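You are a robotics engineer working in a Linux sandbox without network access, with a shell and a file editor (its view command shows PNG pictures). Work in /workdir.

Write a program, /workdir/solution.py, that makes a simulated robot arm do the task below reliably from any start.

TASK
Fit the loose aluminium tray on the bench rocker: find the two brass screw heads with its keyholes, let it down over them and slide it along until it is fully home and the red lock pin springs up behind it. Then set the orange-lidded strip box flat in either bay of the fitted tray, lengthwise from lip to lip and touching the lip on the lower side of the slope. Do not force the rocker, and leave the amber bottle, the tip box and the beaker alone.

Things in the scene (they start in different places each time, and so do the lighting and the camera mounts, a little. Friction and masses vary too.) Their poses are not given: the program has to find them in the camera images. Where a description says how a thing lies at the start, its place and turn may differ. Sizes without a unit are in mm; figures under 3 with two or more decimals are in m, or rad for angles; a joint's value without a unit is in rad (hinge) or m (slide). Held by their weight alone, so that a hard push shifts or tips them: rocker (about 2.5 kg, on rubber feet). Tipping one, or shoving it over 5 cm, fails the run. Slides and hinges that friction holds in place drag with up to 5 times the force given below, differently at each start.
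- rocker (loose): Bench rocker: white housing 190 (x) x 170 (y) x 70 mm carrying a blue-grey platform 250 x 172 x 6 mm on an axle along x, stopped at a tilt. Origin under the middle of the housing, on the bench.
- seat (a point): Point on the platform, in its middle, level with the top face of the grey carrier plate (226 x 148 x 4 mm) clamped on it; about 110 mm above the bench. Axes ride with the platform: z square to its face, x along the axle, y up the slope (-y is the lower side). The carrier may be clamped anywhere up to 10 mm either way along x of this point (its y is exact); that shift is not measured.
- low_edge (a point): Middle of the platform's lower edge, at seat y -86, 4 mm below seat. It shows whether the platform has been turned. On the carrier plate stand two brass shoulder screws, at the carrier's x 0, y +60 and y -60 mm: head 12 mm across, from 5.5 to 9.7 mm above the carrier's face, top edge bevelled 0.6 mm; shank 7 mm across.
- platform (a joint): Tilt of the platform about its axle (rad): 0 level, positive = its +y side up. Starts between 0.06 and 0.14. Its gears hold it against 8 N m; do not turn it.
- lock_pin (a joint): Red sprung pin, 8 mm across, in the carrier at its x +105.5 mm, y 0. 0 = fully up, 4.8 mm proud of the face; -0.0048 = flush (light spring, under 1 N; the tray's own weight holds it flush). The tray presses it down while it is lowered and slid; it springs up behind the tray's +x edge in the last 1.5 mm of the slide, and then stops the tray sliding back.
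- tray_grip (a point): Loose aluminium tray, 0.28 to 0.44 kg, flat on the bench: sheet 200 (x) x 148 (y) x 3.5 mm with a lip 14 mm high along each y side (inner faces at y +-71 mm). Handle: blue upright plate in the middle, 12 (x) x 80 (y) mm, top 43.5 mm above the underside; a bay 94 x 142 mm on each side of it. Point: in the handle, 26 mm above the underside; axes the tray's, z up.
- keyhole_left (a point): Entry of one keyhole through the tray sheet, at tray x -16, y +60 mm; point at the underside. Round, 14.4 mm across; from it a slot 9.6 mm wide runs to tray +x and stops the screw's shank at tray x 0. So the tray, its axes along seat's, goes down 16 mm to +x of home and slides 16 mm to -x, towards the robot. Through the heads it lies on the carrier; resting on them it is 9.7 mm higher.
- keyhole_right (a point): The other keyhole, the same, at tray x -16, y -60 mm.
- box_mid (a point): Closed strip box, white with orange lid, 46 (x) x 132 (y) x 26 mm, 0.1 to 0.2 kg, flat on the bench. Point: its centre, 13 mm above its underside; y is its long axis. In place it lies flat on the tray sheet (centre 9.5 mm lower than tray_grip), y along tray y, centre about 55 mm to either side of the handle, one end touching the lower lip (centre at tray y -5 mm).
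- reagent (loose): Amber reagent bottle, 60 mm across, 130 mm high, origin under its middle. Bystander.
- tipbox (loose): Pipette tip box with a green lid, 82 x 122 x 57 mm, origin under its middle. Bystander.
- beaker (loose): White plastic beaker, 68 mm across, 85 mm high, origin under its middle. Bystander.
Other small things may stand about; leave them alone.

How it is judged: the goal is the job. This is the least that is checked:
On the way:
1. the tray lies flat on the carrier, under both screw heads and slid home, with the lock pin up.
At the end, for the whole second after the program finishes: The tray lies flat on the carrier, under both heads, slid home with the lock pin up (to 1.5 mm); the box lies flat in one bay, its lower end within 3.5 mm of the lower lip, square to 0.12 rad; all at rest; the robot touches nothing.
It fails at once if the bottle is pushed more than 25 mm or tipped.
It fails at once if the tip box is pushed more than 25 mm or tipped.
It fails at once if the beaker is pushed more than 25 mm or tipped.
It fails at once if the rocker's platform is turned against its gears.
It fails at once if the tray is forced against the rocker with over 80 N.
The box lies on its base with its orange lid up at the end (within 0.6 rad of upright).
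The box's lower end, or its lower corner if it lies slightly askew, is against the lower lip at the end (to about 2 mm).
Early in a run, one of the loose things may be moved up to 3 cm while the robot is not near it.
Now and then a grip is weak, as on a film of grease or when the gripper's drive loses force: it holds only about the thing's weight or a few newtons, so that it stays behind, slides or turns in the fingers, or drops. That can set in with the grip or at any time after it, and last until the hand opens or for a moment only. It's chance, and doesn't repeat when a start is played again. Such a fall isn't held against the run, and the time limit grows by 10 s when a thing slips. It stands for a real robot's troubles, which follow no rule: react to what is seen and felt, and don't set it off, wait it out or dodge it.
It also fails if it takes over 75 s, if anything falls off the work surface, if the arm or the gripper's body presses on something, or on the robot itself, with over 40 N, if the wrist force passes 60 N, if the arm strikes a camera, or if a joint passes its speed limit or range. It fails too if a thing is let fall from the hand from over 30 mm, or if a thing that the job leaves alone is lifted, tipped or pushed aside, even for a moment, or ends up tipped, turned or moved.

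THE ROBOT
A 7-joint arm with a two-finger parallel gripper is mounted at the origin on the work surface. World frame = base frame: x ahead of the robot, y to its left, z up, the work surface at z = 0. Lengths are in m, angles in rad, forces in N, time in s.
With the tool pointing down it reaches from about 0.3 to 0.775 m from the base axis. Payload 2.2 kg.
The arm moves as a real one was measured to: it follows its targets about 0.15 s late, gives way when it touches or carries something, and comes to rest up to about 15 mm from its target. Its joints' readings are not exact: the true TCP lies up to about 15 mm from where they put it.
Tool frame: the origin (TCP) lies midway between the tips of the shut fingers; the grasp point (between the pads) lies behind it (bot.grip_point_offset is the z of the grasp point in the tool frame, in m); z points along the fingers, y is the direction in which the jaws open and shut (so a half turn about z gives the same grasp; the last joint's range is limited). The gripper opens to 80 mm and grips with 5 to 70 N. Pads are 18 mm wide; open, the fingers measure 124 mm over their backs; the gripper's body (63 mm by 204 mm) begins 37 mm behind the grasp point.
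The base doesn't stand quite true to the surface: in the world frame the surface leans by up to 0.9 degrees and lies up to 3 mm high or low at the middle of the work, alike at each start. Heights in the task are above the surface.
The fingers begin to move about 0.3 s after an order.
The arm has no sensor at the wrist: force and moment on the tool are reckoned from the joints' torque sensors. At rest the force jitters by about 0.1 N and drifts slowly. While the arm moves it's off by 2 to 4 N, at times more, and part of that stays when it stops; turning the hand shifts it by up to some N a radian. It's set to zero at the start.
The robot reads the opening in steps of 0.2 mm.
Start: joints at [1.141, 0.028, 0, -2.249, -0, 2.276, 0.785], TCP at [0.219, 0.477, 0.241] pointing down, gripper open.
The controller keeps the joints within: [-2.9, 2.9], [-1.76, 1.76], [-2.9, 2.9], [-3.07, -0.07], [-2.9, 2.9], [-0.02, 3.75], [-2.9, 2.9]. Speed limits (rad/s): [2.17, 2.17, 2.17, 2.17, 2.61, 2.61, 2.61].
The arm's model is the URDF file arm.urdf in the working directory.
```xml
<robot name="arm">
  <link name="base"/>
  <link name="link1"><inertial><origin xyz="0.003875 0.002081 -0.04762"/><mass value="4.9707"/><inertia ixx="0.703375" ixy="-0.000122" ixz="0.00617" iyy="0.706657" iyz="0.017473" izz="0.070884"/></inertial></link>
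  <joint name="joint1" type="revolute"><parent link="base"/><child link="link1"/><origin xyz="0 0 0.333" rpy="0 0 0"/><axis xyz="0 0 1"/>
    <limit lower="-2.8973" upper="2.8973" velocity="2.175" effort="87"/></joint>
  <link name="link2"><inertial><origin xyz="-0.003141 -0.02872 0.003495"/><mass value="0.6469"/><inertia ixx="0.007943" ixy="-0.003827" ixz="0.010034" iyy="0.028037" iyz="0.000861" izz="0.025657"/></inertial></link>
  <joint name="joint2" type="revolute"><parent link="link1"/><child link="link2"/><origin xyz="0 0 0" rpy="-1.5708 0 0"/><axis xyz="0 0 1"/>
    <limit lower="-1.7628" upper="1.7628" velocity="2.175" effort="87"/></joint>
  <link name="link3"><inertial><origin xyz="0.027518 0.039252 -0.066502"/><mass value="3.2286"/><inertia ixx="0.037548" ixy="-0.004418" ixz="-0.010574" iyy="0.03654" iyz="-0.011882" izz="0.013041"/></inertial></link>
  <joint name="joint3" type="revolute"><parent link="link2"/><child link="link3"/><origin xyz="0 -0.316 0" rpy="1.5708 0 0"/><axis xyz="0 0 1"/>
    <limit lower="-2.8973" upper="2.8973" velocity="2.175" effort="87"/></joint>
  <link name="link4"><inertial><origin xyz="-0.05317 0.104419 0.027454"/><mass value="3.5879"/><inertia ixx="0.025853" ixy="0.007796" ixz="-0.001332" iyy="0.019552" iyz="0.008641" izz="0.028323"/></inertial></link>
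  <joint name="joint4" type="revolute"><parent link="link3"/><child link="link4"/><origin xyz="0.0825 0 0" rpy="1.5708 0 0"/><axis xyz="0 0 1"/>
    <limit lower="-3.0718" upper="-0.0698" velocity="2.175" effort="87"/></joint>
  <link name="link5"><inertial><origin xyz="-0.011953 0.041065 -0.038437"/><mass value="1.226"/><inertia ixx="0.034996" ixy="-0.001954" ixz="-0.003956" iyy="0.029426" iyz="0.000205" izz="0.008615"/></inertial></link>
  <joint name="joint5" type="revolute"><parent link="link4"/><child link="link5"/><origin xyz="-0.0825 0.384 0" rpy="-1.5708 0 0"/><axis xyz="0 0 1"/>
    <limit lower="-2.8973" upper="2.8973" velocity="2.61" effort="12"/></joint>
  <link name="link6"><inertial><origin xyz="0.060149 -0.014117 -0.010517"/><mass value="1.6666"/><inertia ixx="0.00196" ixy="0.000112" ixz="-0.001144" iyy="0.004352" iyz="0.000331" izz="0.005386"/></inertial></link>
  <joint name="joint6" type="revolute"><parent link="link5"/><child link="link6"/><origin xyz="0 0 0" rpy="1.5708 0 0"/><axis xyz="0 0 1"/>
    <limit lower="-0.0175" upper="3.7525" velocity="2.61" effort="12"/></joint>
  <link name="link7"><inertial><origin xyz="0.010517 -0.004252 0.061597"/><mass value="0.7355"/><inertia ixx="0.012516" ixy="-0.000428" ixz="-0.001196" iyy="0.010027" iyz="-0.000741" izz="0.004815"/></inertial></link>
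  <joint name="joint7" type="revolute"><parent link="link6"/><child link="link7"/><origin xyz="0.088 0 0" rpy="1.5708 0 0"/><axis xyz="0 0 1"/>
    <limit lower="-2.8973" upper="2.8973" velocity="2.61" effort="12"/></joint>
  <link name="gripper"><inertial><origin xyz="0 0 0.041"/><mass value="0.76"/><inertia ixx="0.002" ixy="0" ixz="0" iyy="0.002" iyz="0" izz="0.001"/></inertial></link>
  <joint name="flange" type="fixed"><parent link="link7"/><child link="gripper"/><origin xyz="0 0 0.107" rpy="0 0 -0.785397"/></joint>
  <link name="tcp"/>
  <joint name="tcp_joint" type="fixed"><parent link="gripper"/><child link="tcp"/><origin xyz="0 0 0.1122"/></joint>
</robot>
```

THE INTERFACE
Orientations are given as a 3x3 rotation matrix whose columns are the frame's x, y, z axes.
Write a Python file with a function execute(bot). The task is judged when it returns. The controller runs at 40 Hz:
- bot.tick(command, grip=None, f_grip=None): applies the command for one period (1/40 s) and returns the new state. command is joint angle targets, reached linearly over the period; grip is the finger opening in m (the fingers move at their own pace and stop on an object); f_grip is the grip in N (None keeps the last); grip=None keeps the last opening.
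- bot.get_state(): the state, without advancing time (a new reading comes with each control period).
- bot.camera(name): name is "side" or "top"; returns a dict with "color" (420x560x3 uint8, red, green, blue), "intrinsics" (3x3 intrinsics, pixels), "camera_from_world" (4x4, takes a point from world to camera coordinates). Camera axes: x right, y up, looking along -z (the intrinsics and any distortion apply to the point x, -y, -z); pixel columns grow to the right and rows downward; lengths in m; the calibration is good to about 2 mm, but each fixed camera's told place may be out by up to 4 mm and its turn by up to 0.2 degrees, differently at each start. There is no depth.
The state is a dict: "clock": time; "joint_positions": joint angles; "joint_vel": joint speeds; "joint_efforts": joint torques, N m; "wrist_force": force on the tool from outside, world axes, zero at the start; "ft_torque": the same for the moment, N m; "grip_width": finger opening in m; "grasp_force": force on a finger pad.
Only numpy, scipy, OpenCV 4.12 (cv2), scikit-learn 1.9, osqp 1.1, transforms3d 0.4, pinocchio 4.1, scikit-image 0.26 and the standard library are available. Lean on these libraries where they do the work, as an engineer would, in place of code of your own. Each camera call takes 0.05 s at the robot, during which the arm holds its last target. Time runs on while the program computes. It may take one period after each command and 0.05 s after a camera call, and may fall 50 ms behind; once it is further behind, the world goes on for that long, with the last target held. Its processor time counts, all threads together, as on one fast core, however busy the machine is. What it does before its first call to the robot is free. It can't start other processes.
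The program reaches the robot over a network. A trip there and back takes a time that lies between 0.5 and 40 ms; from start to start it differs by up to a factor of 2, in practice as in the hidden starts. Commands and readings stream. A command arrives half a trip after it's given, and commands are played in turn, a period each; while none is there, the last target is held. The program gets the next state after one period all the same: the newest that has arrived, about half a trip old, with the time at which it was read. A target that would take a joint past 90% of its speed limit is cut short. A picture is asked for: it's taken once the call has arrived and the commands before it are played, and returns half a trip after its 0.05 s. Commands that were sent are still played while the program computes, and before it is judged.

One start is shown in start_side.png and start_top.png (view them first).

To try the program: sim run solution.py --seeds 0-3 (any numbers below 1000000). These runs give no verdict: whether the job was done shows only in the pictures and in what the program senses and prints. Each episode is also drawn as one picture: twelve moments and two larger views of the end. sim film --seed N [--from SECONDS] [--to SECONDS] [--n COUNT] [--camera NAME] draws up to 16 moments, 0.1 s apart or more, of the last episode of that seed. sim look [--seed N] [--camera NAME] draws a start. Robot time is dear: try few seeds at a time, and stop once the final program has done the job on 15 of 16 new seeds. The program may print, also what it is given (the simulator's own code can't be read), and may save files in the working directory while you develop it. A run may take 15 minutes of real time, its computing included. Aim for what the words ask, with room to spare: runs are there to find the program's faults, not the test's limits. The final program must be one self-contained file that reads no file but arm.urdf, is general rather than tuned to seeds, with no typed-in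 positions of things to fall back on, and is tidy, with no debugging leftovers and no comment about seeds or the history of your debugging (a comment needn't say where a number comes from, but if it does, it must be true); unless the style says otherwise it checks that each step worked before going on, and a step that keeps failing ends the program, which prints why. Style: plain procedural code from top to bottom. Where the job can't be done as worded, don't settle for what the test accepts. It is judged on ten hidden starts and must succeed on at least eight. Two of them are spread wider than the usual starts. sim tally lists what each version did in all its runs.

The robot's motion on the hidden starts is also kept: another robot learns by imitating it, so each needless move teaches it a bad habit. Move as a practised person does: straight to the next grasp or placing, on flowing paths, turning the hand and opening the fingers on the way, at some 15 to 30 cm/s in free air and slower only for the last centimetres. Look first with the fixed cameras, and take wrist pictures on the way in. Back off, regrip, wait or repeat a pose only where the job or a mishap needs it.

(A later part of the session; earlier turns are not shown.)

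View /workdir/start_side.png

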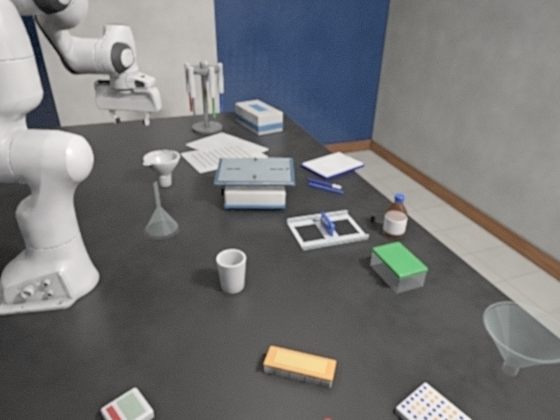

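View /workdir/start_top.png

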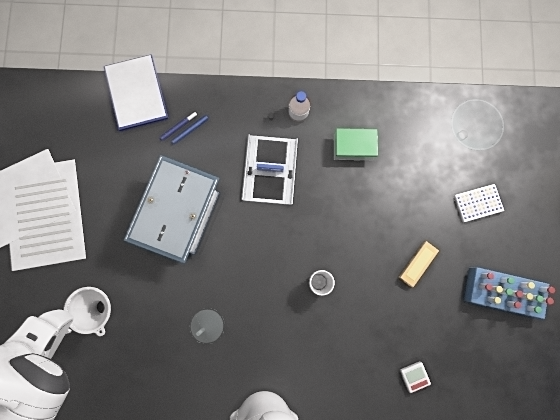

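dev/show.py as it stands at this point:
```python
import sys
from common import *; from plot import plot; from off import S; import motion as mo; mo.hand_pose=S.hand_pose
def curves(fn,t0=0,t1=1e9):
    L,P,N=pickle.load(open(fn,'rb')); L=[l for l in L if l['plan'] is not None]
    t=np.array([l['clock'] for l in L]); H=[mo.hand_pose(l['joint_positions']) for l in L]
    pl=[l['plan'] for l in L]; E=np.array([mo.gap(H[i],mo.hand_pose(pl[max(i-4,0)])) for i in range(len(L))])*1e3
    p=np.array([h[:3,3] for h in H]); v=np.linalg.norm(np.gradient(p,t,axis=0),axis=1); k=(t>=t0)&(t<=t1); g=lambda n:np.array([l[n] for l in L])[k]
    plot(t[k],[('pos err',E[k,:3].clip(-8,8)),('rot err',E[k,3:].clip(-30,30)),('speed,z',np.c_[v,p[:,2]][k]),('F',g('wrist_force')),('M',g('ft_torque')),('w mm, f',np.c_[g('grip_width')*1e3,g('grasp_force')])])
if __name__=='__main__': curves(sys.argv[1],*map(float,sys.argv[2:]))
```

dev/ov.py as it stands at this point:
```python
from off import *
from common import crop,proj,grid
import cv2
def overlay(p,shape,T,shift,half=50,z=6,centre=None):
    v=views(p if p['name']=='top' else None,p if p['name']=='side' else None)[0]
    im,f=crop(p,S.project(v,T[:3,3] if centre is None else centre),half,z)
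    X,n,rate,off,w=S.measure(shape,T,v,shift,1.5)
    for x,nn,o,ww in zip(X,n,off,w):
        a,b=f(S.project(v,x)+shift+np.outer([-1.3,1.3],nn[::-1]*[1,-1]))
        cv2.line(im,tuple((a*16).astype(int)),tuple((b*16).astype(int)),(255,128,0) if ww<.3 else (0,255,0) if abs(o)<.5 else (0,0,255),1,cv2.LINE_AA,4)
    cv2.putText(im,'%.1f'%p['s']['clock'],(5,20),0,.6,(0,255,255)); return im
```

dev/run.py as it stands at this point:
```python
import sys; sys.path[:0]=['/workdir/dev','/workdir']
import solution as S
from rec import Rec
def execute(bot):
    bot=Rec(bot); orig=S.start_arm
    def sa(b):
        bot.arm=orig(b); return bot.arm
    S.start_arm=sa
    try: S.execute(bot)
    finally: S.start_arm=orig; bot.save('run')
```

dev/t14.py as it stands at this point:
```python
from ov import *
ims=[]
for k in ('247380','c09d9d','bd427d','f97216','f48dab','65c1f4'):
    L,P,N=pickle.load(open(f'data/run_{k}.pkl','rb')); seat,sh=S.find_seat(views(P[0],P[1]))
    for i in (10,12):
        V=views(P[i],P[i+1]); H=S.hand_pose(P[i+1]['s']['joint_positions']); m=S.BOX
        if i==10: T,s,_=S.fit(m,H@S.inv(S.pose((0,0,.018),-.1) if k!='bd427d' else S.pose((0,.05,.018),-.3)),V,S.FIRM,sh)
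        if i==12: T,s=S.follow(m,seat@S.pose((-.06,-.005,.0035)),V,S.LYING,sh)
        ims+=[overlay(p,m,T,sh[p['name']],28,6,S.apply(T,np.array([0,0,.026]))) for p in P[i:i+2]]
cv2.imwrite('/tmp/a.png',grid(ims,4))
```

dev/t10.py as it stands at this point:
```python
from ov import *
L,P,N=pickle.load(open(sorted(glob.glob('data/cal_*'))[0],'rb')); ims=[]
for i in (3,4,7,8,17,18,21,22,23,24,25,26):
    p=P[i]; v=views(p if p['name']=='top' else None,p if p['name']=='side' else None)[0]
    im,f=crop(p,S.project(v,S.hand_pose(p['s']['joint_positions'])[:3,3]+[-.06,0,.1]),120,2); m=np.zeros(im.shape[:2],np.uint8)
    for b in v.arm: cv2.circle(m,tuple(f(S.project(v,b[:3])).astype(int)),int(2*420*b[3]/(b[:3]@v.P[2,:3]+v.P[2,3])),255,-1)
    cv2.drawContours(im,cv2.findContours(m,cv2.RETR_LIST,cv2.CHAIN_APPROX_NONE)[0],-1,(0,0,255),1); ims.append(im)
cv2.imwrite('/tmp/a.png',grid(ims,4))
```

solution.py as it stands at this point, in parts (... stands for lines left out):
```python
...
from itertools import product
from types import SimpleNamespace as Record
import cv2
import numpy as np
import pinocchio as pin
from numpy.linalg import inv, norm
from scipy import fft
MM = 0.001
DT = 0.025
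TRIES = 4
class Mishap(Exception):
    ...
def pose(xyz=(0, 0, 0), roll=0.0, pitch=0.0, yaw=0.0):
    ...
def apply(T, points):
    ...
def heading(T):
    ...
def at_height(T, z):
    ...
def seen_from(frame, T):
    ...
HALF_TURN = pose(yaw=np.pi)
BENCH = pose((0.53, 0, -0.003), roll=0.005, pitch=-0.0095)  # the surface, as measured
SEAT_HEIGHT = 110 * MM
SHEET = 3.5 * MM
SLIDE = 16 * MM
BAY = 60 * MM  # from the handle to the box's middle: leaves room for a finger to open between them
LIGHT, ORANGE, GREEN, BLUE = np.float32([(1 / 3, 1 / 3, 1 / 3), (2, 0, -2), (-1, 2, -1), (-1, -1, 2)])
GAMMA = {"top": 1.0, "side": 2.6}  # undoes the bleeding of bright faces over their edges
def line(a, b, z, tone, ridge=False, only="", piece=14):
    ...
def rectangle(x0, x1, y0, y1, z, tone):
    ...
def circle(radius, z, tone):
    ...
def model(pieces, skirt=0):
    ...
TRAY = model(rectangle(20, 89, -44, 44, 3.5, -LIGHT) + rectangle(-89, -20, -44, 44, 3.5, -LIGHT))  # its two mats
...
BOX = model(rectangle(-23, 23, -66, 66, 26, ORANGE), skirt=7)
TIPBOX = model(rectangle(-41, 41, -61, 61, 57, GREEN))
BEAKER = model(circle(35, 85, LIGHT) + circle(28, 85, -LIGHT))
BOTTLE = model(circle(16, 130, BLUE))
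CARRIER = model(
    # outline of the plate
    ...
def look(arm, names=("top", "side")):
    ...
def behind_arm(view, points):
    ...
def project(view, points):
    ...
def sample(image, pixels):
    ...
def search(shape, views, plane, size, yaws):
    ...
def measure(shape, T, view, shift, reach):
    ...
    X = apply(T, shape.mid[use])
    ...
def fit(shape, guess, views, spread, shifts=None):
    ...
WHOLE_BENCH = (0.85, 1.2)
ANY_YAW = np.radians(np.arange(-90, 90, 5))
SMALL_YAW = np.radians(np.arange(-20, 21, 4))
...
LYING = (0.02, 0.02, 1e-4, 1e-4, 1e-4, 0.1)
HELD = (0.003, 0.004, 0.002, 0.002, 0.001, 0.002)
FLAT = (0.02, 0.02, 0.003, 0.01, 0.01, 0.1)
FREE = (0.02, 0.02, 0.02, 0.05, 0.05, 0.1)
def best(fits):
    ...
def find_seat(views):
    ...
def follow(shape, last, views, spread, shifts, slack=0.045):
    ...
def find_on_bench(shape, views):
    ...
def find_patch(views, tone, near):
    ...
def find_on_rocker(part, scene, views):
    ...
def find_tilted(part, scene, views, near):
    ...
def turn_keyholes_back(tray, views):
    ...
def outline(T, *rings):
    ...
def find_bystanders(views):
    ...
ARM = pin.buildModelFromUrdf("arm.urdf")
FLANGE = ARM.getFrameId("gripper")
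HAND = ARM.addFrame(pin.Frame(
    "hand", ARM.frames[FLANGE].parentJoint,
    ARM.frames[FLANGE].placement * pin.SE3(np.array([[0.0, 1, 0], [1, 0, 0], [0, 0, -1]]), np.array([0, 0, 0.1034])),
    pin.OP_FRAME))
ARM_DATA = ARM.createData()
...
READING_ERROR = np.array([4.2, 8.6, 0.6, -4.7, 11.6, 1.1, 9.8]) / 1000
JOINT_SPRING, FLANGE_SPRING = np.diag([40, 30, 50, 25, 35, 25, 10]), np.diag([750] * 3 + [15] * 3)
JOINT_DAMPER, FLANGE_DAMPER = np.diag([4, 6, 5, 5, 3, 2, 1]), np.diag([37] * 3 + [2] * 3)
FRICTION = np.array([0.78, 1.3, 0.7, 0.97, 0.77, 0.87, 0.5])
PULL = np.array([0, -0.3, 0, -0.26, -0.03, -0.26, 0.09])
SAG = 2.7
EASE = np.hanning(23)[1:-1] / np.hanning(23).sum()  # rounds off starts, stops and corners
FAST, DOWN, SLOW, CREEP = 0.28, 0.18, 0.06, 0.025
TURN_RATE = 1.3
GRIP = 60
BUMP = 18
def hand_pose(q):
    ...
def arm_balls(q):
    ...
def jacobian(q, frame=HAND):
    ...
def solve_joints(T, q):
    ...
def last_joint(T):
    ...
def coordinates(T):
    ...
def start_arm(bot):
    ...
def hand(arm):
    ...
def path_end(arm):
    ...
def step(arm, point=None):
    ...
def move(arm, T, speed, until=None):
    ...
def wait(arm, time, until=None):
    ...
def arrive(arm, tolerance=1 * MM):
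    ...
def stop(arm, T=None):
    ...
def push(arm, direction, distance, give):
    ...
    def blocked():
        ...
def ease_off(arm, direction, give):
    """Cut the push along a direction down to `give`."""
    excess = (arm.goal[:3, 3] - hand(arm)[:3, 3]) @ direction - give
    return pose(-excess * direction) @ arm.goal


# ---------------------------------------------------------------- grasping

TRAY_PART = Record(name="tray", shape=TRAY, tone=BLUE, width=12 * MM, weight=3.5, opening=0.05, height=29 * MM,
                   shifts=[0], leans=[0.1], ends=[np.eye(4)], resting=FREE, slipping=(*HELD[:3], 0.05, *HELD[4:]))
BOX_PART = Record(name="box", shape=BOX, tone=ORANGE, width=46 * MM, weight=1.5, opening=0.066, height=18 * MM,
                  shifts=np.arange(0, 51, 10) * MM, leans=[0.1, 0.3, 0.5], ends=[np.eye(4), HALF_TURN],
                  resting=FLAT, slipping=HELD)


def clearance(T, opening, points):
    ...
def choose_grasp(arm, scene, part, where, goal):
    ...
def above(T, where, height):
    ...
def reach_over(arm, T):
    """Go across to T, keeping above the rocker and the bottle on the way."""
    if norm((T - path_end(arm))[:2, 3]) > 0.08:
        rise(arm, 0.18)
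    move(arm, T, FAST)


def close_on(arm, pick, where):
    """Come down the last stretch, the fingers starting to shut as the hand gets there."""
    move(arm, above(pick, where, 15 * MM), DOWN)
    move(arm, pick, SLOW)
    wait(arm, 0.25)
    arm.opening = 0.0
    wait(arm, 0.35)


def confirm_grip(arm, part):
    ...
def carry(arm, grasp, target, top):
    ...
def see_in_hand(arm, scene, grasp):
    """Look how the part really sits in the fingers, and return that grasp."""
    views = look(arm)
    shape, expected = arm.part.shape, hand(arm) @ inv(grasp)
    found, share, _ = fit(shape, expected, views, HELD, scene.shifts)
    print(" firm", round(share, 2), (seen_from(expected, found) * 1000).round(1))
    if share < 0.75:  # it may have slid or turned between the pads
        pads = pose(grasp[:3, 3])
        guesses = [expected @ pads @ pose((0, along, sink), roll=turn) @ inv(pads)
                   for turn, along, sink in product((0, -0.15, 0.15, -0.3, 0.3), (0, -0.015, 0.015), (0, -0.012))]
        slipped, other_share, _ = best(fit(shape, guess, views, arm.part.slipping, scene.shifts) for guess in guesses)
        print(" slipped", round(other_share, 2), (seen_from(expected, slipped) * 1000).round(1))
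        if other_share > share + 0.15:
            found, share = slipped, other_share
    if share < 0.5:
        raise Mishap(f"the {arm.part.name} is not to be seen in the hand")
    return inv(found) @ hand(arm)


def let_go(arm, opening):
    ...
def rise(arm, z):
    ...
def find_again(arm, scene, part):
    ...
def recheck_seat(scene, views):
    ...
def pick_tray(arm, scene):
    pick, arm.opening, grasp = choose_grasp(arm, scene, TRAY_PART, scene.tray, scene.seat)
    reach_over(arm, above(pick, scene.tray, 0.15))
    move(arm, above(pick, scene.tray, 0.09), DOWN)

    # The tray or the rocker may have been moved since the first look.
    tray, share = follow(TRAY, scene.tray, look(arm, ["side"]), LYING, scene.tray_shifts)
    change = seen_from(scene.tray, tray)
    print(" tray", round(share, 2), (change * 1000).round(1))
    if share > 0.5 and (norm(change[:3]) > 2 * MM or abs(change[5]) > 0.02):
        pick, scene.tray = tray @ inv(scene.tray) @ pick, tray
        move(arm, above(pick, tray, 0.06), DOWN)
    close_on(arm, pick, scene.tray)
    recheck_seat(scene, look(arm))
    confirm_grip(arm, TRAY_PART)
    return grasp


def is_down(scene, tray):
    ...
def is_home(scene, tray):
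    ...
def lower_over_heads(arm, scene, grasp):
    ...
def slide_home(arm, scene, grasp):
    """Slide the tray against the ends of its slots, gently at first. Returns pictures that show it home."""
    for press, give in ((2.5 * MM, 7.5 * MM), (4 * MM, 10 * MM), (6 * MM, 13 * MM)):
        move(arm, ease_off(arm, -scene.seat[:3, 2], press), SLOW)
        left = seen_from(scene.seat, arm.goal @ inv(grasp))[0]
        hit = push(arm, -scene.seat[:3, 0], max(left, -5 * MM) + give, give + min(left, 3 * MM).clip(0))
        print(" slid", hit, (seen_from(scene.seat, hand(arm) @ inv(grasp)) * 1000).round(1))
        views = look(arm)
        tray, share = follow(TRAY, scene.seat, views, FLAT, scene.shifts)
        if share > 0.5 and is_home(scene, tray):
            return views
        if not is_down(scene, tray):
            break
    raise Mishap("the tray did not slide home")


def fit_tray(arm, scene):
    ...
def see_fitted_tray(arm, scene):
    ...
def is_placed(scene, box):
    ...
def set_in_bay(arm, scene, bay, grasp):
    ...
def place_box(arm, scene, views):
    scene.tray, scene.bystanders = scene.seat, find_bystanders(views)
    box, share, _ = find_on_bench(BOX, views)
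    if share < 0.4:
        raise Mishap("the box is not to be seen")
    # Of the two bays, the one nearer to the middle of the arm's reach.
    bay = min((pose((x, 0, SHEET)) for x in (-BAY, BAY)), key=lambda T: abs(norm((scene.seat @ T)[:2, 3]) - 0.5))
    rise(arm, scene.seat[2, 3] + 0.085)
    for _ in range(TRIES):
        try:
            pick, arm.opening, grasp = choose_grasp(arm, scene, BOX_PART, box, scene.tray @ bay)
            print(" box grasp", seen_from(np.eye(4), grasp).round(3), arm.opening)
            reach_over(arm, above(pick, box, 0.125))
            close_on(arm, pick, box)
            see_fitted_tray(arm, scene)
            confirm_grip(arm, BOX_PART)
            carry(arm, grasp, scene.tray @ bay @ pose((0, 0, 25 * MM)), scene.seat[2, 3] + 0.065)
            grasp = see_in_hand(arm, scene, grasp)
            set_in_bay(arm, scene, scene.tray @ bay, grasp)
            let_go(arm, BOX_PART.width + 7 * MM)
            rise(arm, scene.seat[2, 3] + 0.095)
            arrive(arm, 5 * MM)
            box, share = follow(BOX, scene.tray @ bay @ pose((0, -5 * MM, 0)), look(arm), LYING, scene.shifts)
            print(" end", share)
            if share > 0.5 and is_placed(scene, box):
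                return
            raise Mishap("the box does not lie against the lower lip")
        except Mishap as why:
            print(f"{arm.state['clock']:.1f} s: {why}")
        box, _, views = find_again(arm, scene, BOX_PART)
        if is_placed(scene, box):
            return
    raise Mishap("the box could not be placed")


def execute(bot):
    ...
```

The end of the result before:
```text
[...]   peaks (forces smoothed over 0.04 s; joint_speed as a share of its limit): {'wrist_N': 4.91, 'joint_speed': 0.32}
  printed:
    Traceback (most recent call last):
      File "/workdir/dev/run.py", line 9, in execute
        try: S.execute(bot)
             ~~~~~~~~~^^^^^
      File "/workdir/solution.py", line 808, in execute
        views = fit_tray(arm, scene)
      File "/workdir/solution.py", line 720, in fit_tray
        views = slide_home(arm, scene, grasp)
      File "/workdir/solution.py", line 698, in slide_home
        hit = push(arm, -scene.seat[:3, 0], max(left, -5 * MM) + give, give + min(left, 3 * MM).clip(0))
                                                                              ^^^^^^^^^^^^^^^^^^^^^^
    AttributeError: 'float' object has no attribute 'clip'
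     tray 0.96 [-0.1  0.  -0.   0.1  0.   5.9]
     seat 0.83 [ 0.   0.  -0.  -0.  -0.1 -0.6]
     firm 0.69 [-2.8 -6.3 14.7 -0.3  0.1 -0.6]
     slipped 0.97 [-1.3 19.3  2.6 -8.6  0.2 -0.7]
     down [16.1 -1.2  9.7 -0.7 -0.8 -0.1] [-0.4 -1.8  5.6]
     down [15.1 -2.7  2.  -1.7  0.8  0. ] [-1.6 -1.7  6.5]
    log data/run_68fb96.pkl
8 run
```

```bash
cd /workdir; sed -i 's/give + min(left, 3 \* MM).clip(0))/give + 3 * MM)/' solution.py; sim film --seed 16 --from 2.5 --to 7 --n 16 --camera side; cd dev; python show.py /workdir/data/run_68fb96.pkl; cat > t17.py <<'E'
from ov import *
L,P,N=pickle.load(open(f'data/run_68fb96.pkl','rb')); V=views(P[0],P[1]); T,s,sh=S.find_on_bench(S.TRAY,V)
cv2.imwrite('/tmp/a.png',grid([overlay(P[i],S.TRAY,T,sh['side'],60,5) for i in (1,2,4)],3))
E
python t17.py
```

View /tmp/a.png

View /tmp/p.png

```text
picture: /workdir/pics/part_1_16.png
```

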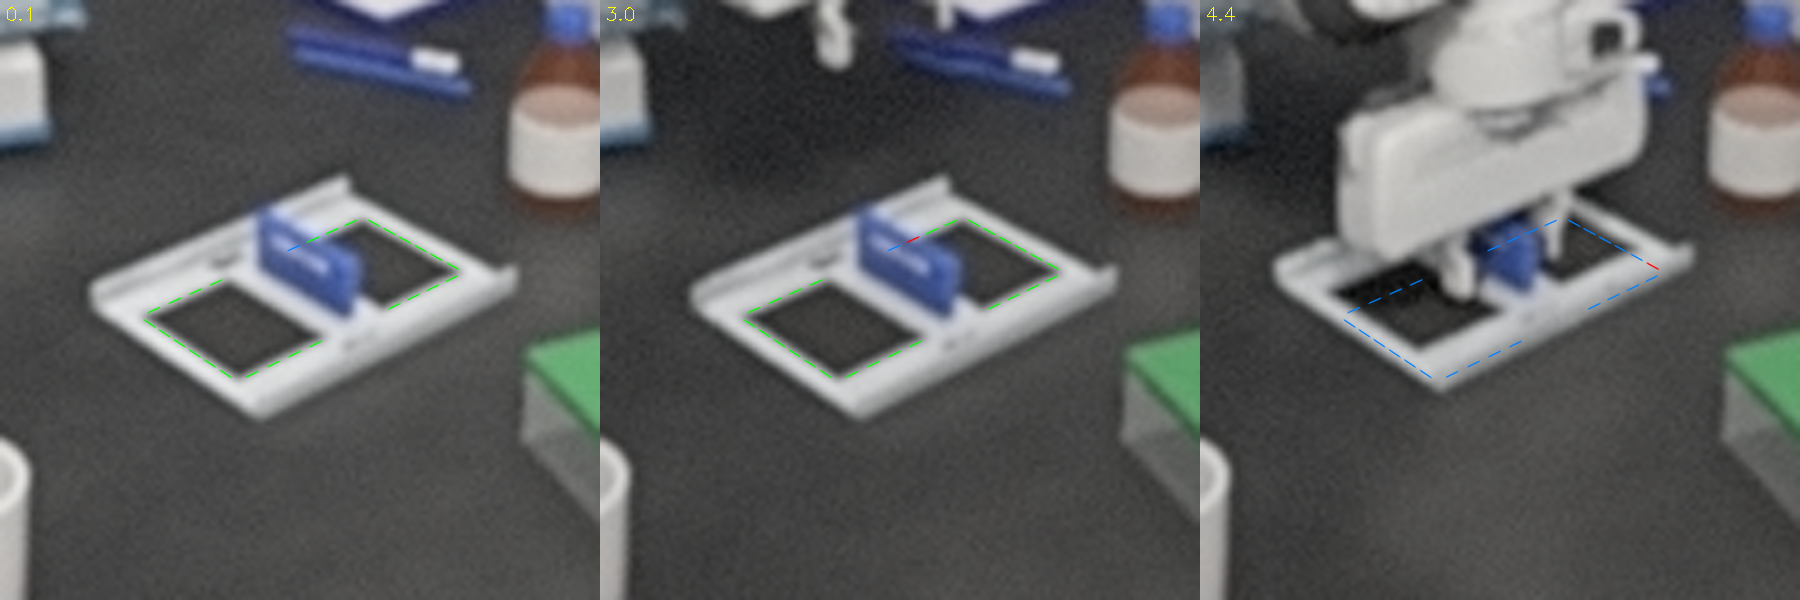

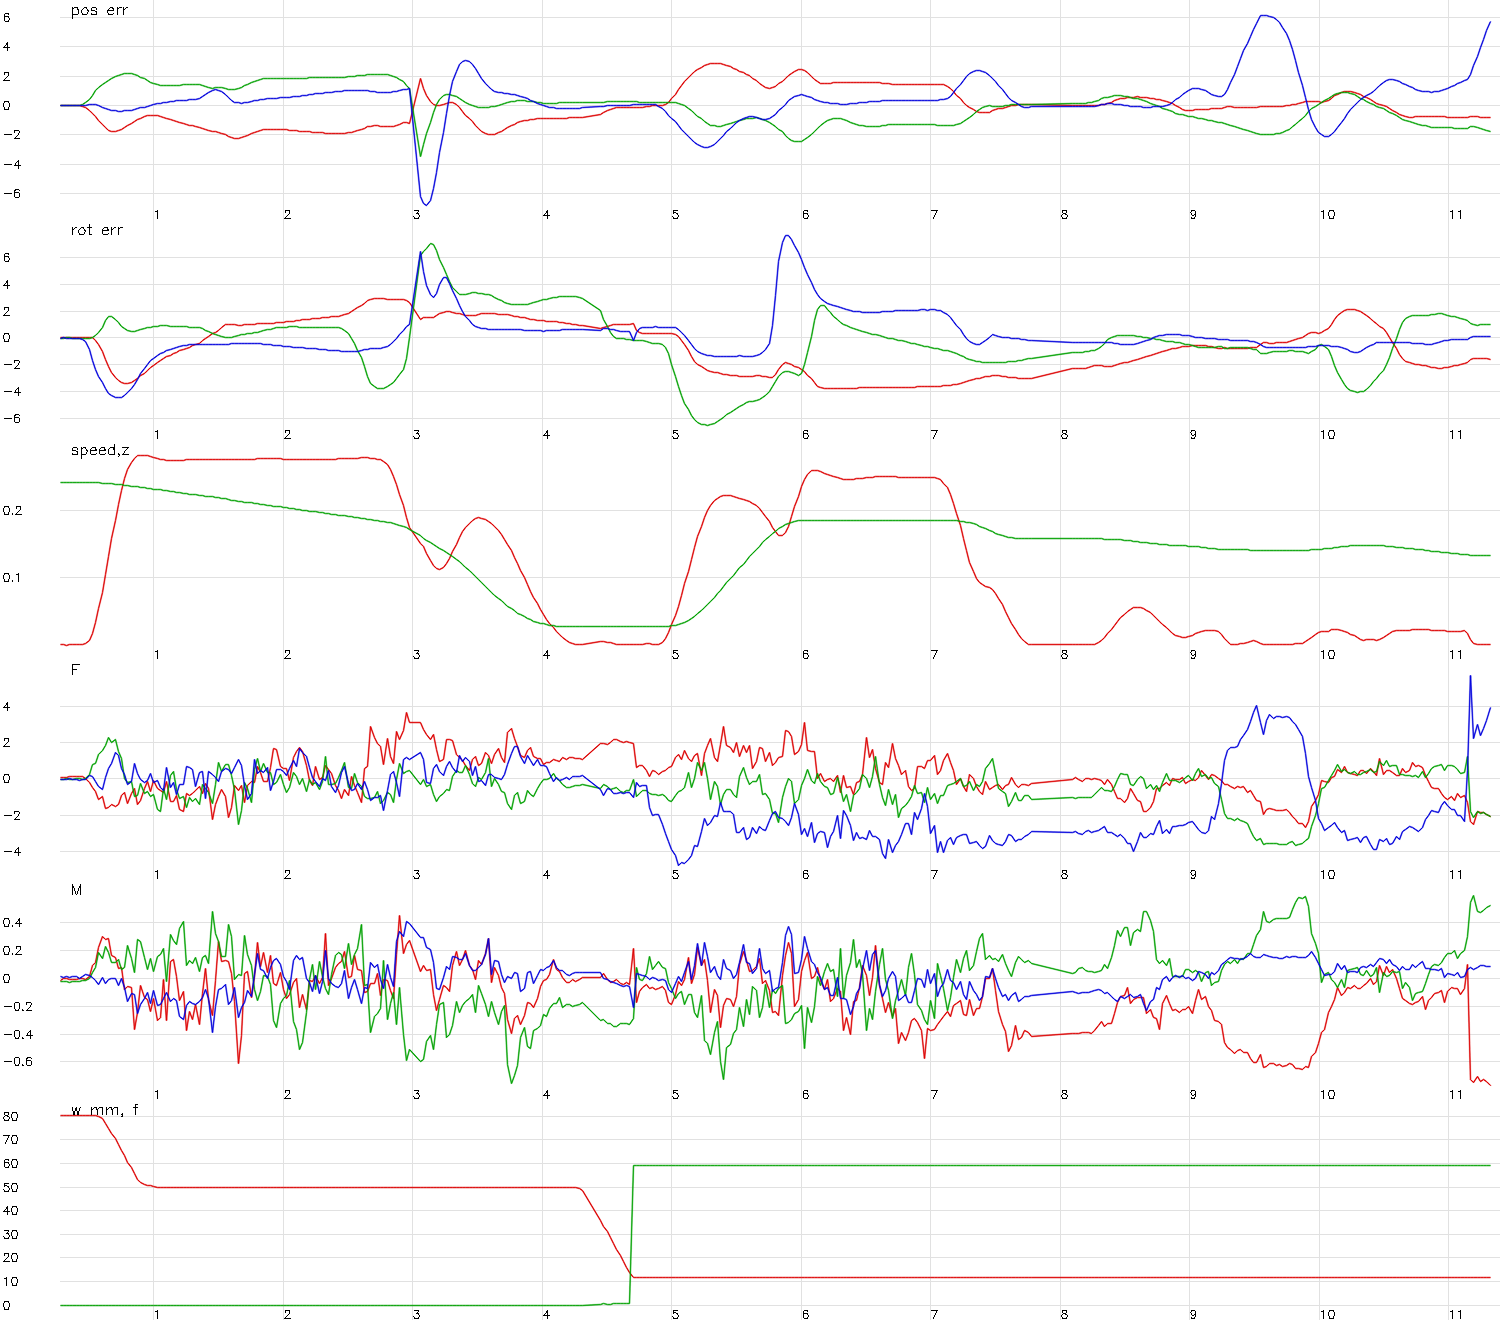

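```bash
cd /workdir; sim film --seed 16 --from 2.8 --to 4.3 --n 16 --camera side; ls -t pics | head -2; python -c "
import cv2,glob,os,numpy as np
f=max(glob.glob('pics/part*16.png'),key=os.path.getmtime); im=cv2.imread(f); print(im.shape)
T=[im[r*225:(r+1)*225,c*300:(c+1)*300] for r in range(4) for c in range(4)]
T=[cv2.resize(np.vstack([t[:14,:90],t[75:145,125:215]]),None,fx=4,fy=4,interpolation=cv2.INTER_CUBIC) for t in T]
cv2.imwrite('/tmp/a.png',np.vstack([np.hstack(T[i*4:i*4+4]) for i in range(4)]))"
```

View /tmp/a.png

```text
picture: /workdir/pics/part_2_16.png
part_2_16.png
part_1_16.png
(900, 1200, 3)
```

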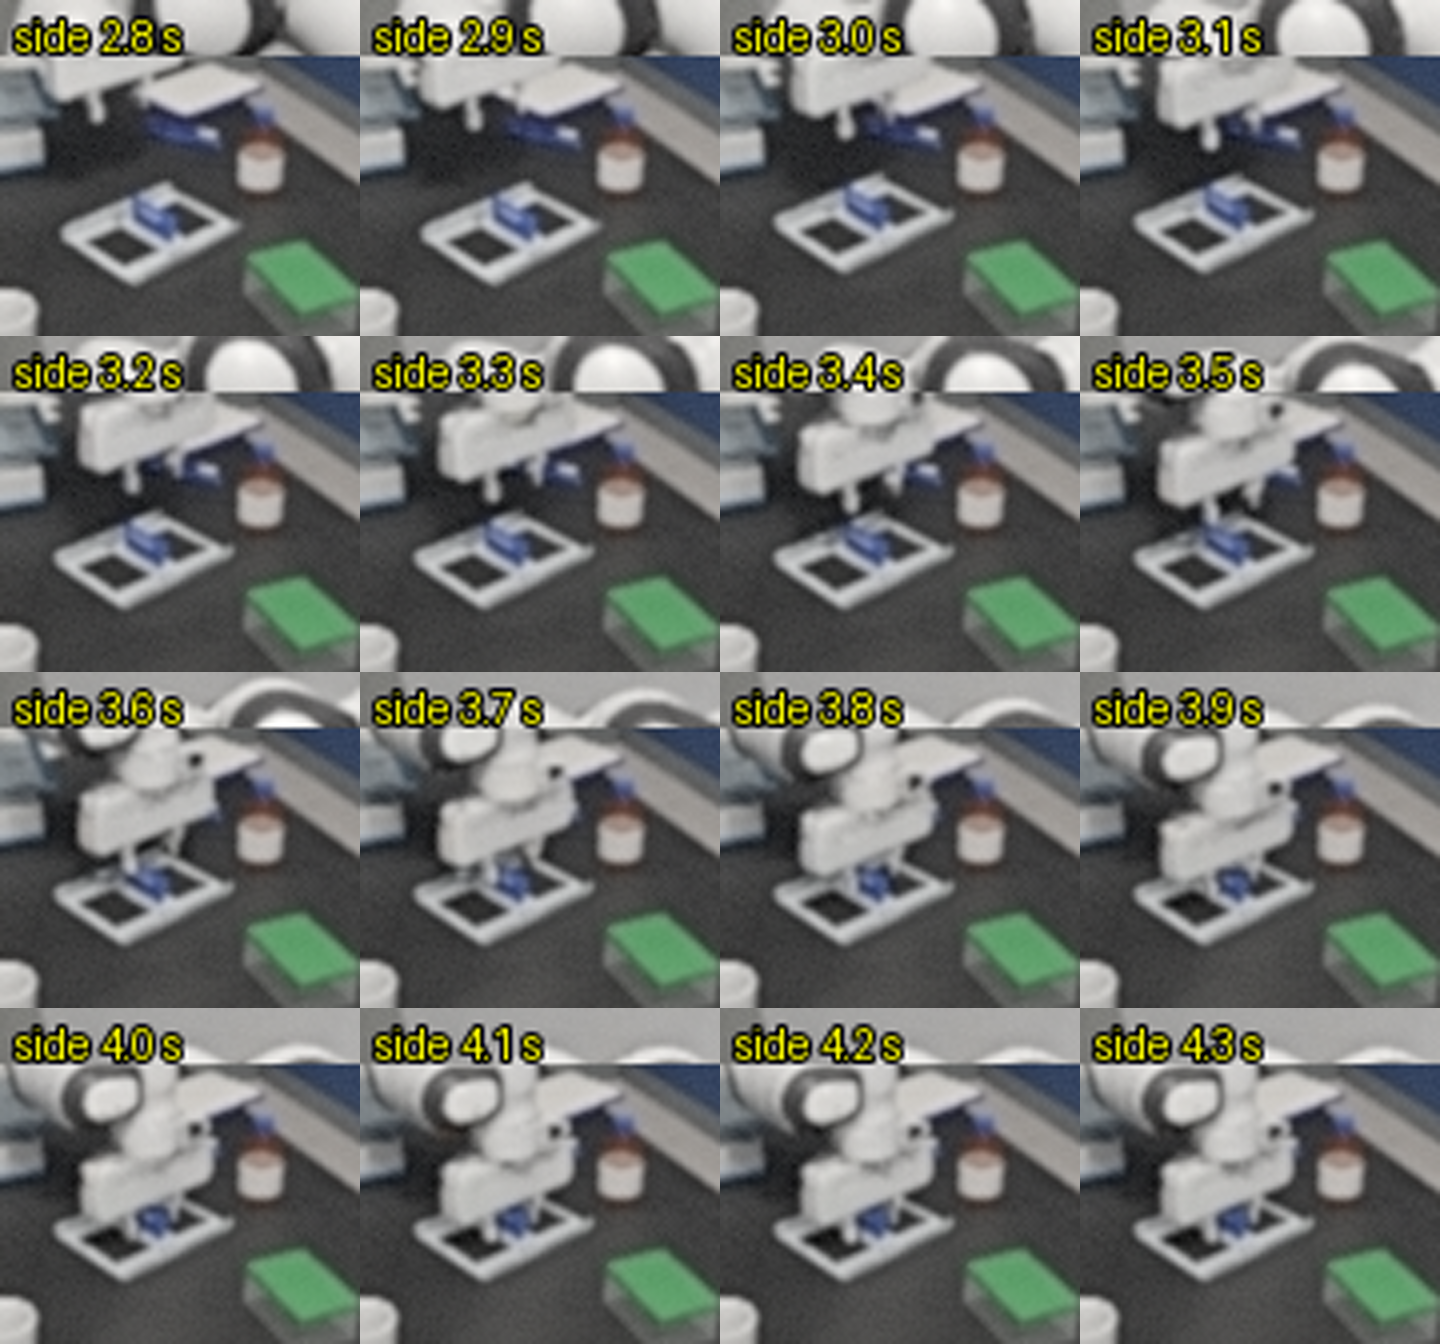

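```bash
cd /workdir; python - <<'E'
s=open('solution.py').read()
def rep(a,b,n=1):
    global s
    assert s.count(a)==n,(s.count(a),a); s=s.replace(a,b)
rep('''    move(arm, above(pick, scene.tray, 0.09), DOWN)
''','''    move(arm, above(pick, scene.tray, 0.075), DOWN)
    move(arm, above(pick, scene.tray, 0.042), 0.1)
''')
rep('''        move(arm, above(pick, tray, 0.06), DOWN)
    close_on(arm, pick, scene.tray)''','''        move(arm, above(pick, tray, 0.036), 0.1)
    close_on(arm, pick, scene.tray, 0.1)''')
rep("def close_on(arm, pick, where):","def close_on(arm, pick, where, speed):")
rep("move(arm, above(pick, where, 15 * MM), DOWN)","move(arm, above(pick, where, 15 * MM), speed)")
rep("close_on(arm, pick, box)","close_on(arm, pick, box, DOWN)")
rep("weight=3.5, opening=0.05,","weight=3.5, opening=0.062,")
rep("if share < 0.75:  # it may","if share < 0.85:  # it may")
rep("(0, -0.015, 0.015)","(0, -0.018, 0.018)")
rep("other_share > share + 0.15","other_share > share + 0.12")
open('solution.py','w').write(s)
E
sim run dev/run.py --seeds 16 | grep -v drawn
```

```text
seed 16: ran (26.57 s, 0.19 s of it while the program computed)
  peaks (forces smoothed over 0.04 s; joint_speed as a share of its limit): {'wrist_N': 8.21, 'joint_speed': 0.32}
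  printed:
     tray 0.96 [ 9.2 27.9  0.   0.1  0.   5.8]
     seat 0.85 [-0.   0.  -0.  -0.  -0.1 -0.7]
     firm 1.0 [-1.6 -7.5  2.1 -0.5  0.  -0.2]
     down [16.4 -0.2  1.1  0.1 -1.2  1.6] [-2.6 -1.8  7.7]
     slid False [-0.5  0.6  1.3  5.1 -6.5  6.5]
     home? [-0.5  0.2  1.6 -7.9 -1.  10.3]
     box grasp [ 0.     0.     0.018 -0.1   -0.     0.   ] 0.066
     home? [-0.1  1.6 -0.2 -0.  -0.4 -2.9]
     firm 0.93 [-1.2 -4.3  1.9 -0.1  0.   0.1]
     box down [ 0.3 -0.7  0.2  0.2 -0.6  2.9]
     box slid True [ 0.3 -1.7  0.4  1.4 -1.8  1.5]
     end 1.0
     placed? [-59.7  -4.1   3.4   0.    0.6   4.8]
    Done: the tray is home and the box lies against its lower lip.
    log data/run_68fb96.pkl
1 run
```

```bash
cd /workdir/dev; python show.py /workdir/data/run_68fb96.pkl 19 26; cat > t14.py <<'E'
from ov import *
ims=[]
for k in sys.argv[1:]:
    L,P,N=pickle.load(open(f'data/run_{k}.pkl','rb')); seat,sh=S.find_seat(views(P[0],P[1]))
    for i in (10,12):
        V=views(P[i],P[i+1]); H=S.hand_pose(P[i+1]['s']['joint_positions']); m=S.BOX
        if i==10:
            E=H@S.inv(S.pose((0,0,.018),-.1))
            for sp in ((.003,.02,1e-4,.002,.001,.002),(.003,.02,.02,.002,.001,.002),S.HELD): T,s,_=S.fit(m,E,V,sp,sh); print((S.seen_from(E,T)*1e3).round(1))
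        if i==12: T,s=S.follow(m,seat@S.pose((-.06,-.005,.0035)),V,S.LYING,sh)
        ims+=[overlay(p,m,T,sh[p['name']],32,7,S.apply(T,np.array([0,-.02,.026]))) for p in P[i:i+2]]
cv2.imwrite('/tmp/a.png',grid(ims,4))
E
python t14.py 68fb96
```

View /tmp/a.png

View /tmp/p.png

```text
[-1.4 -4.6  0.6 -0.1  0.   0.1]
[-1.3 -5.2  3.5 -0.   0.   0. ]
[-1.2 -4.3  1.9 -0.1  0.   0.1]
```

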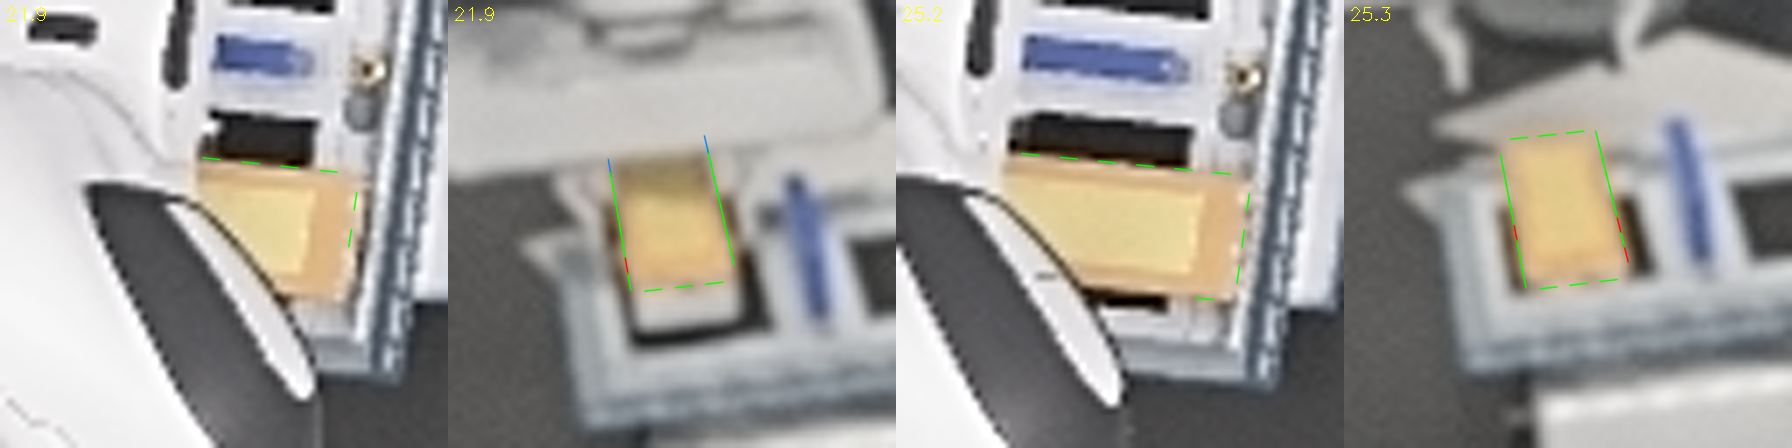

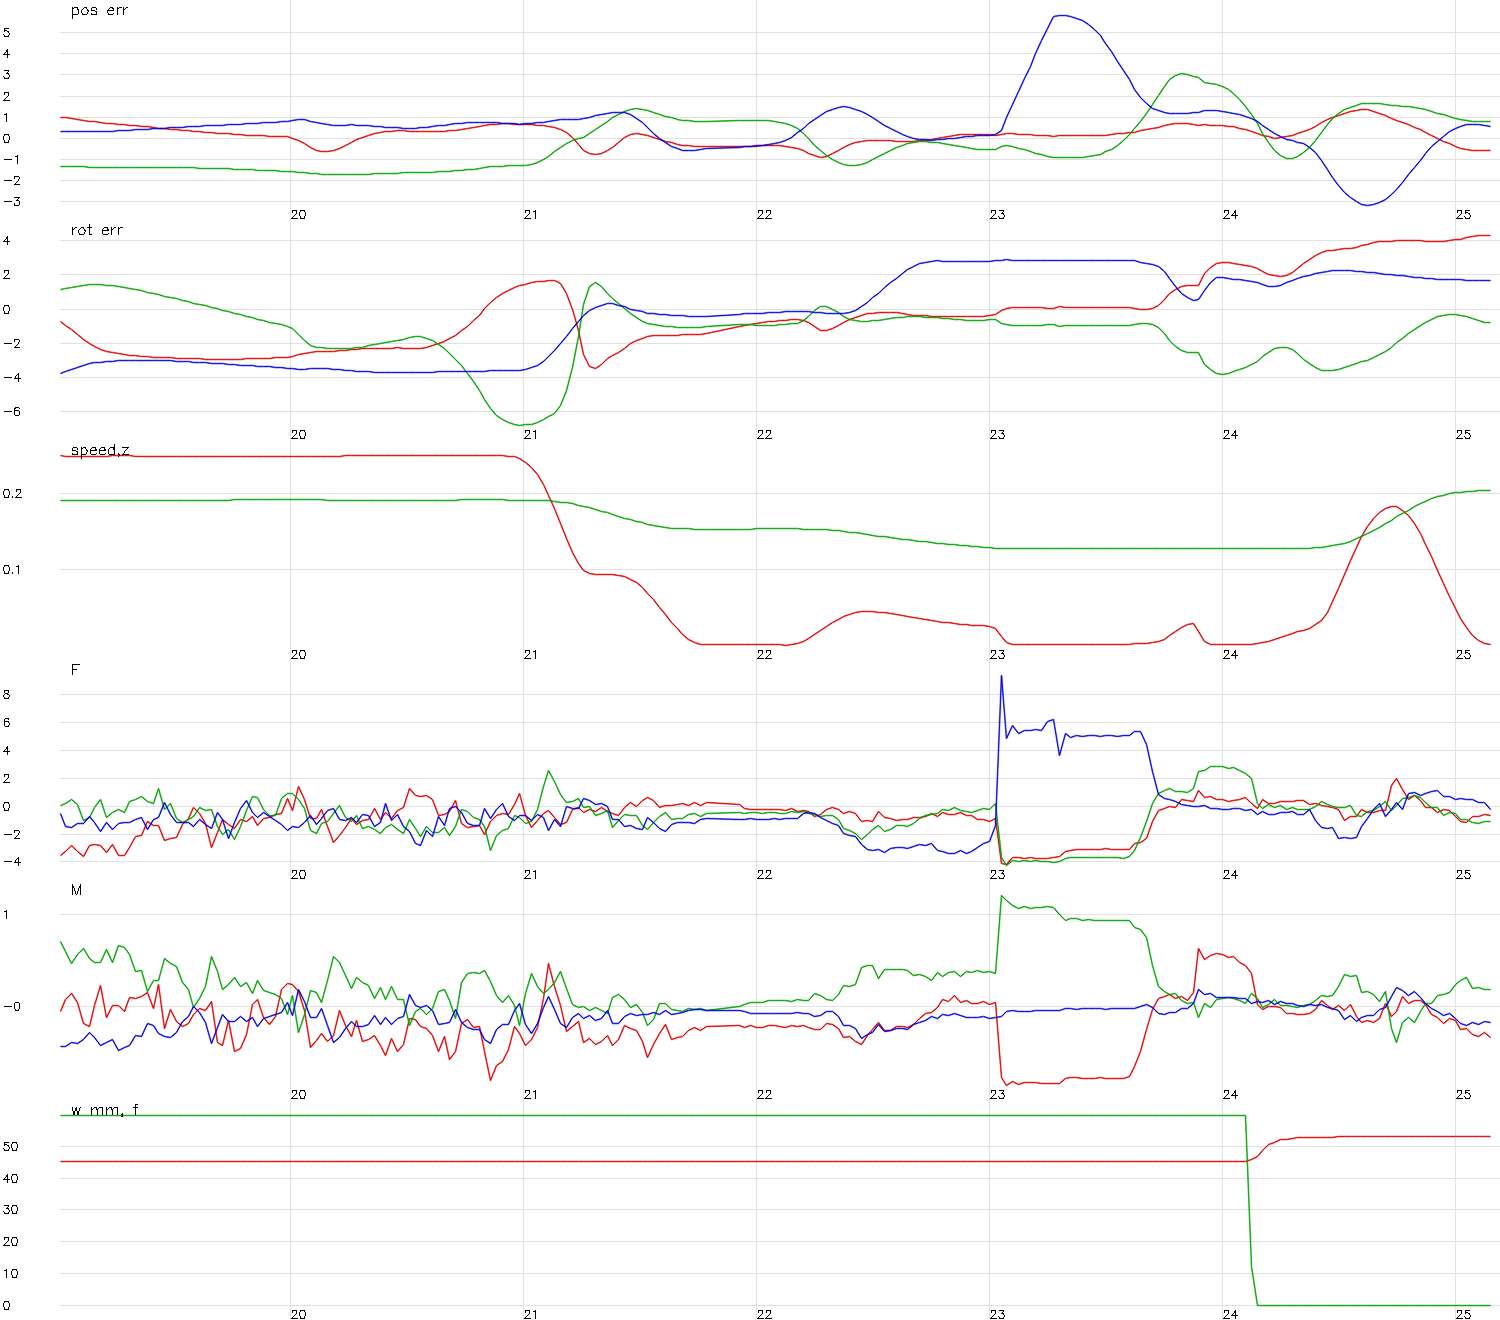

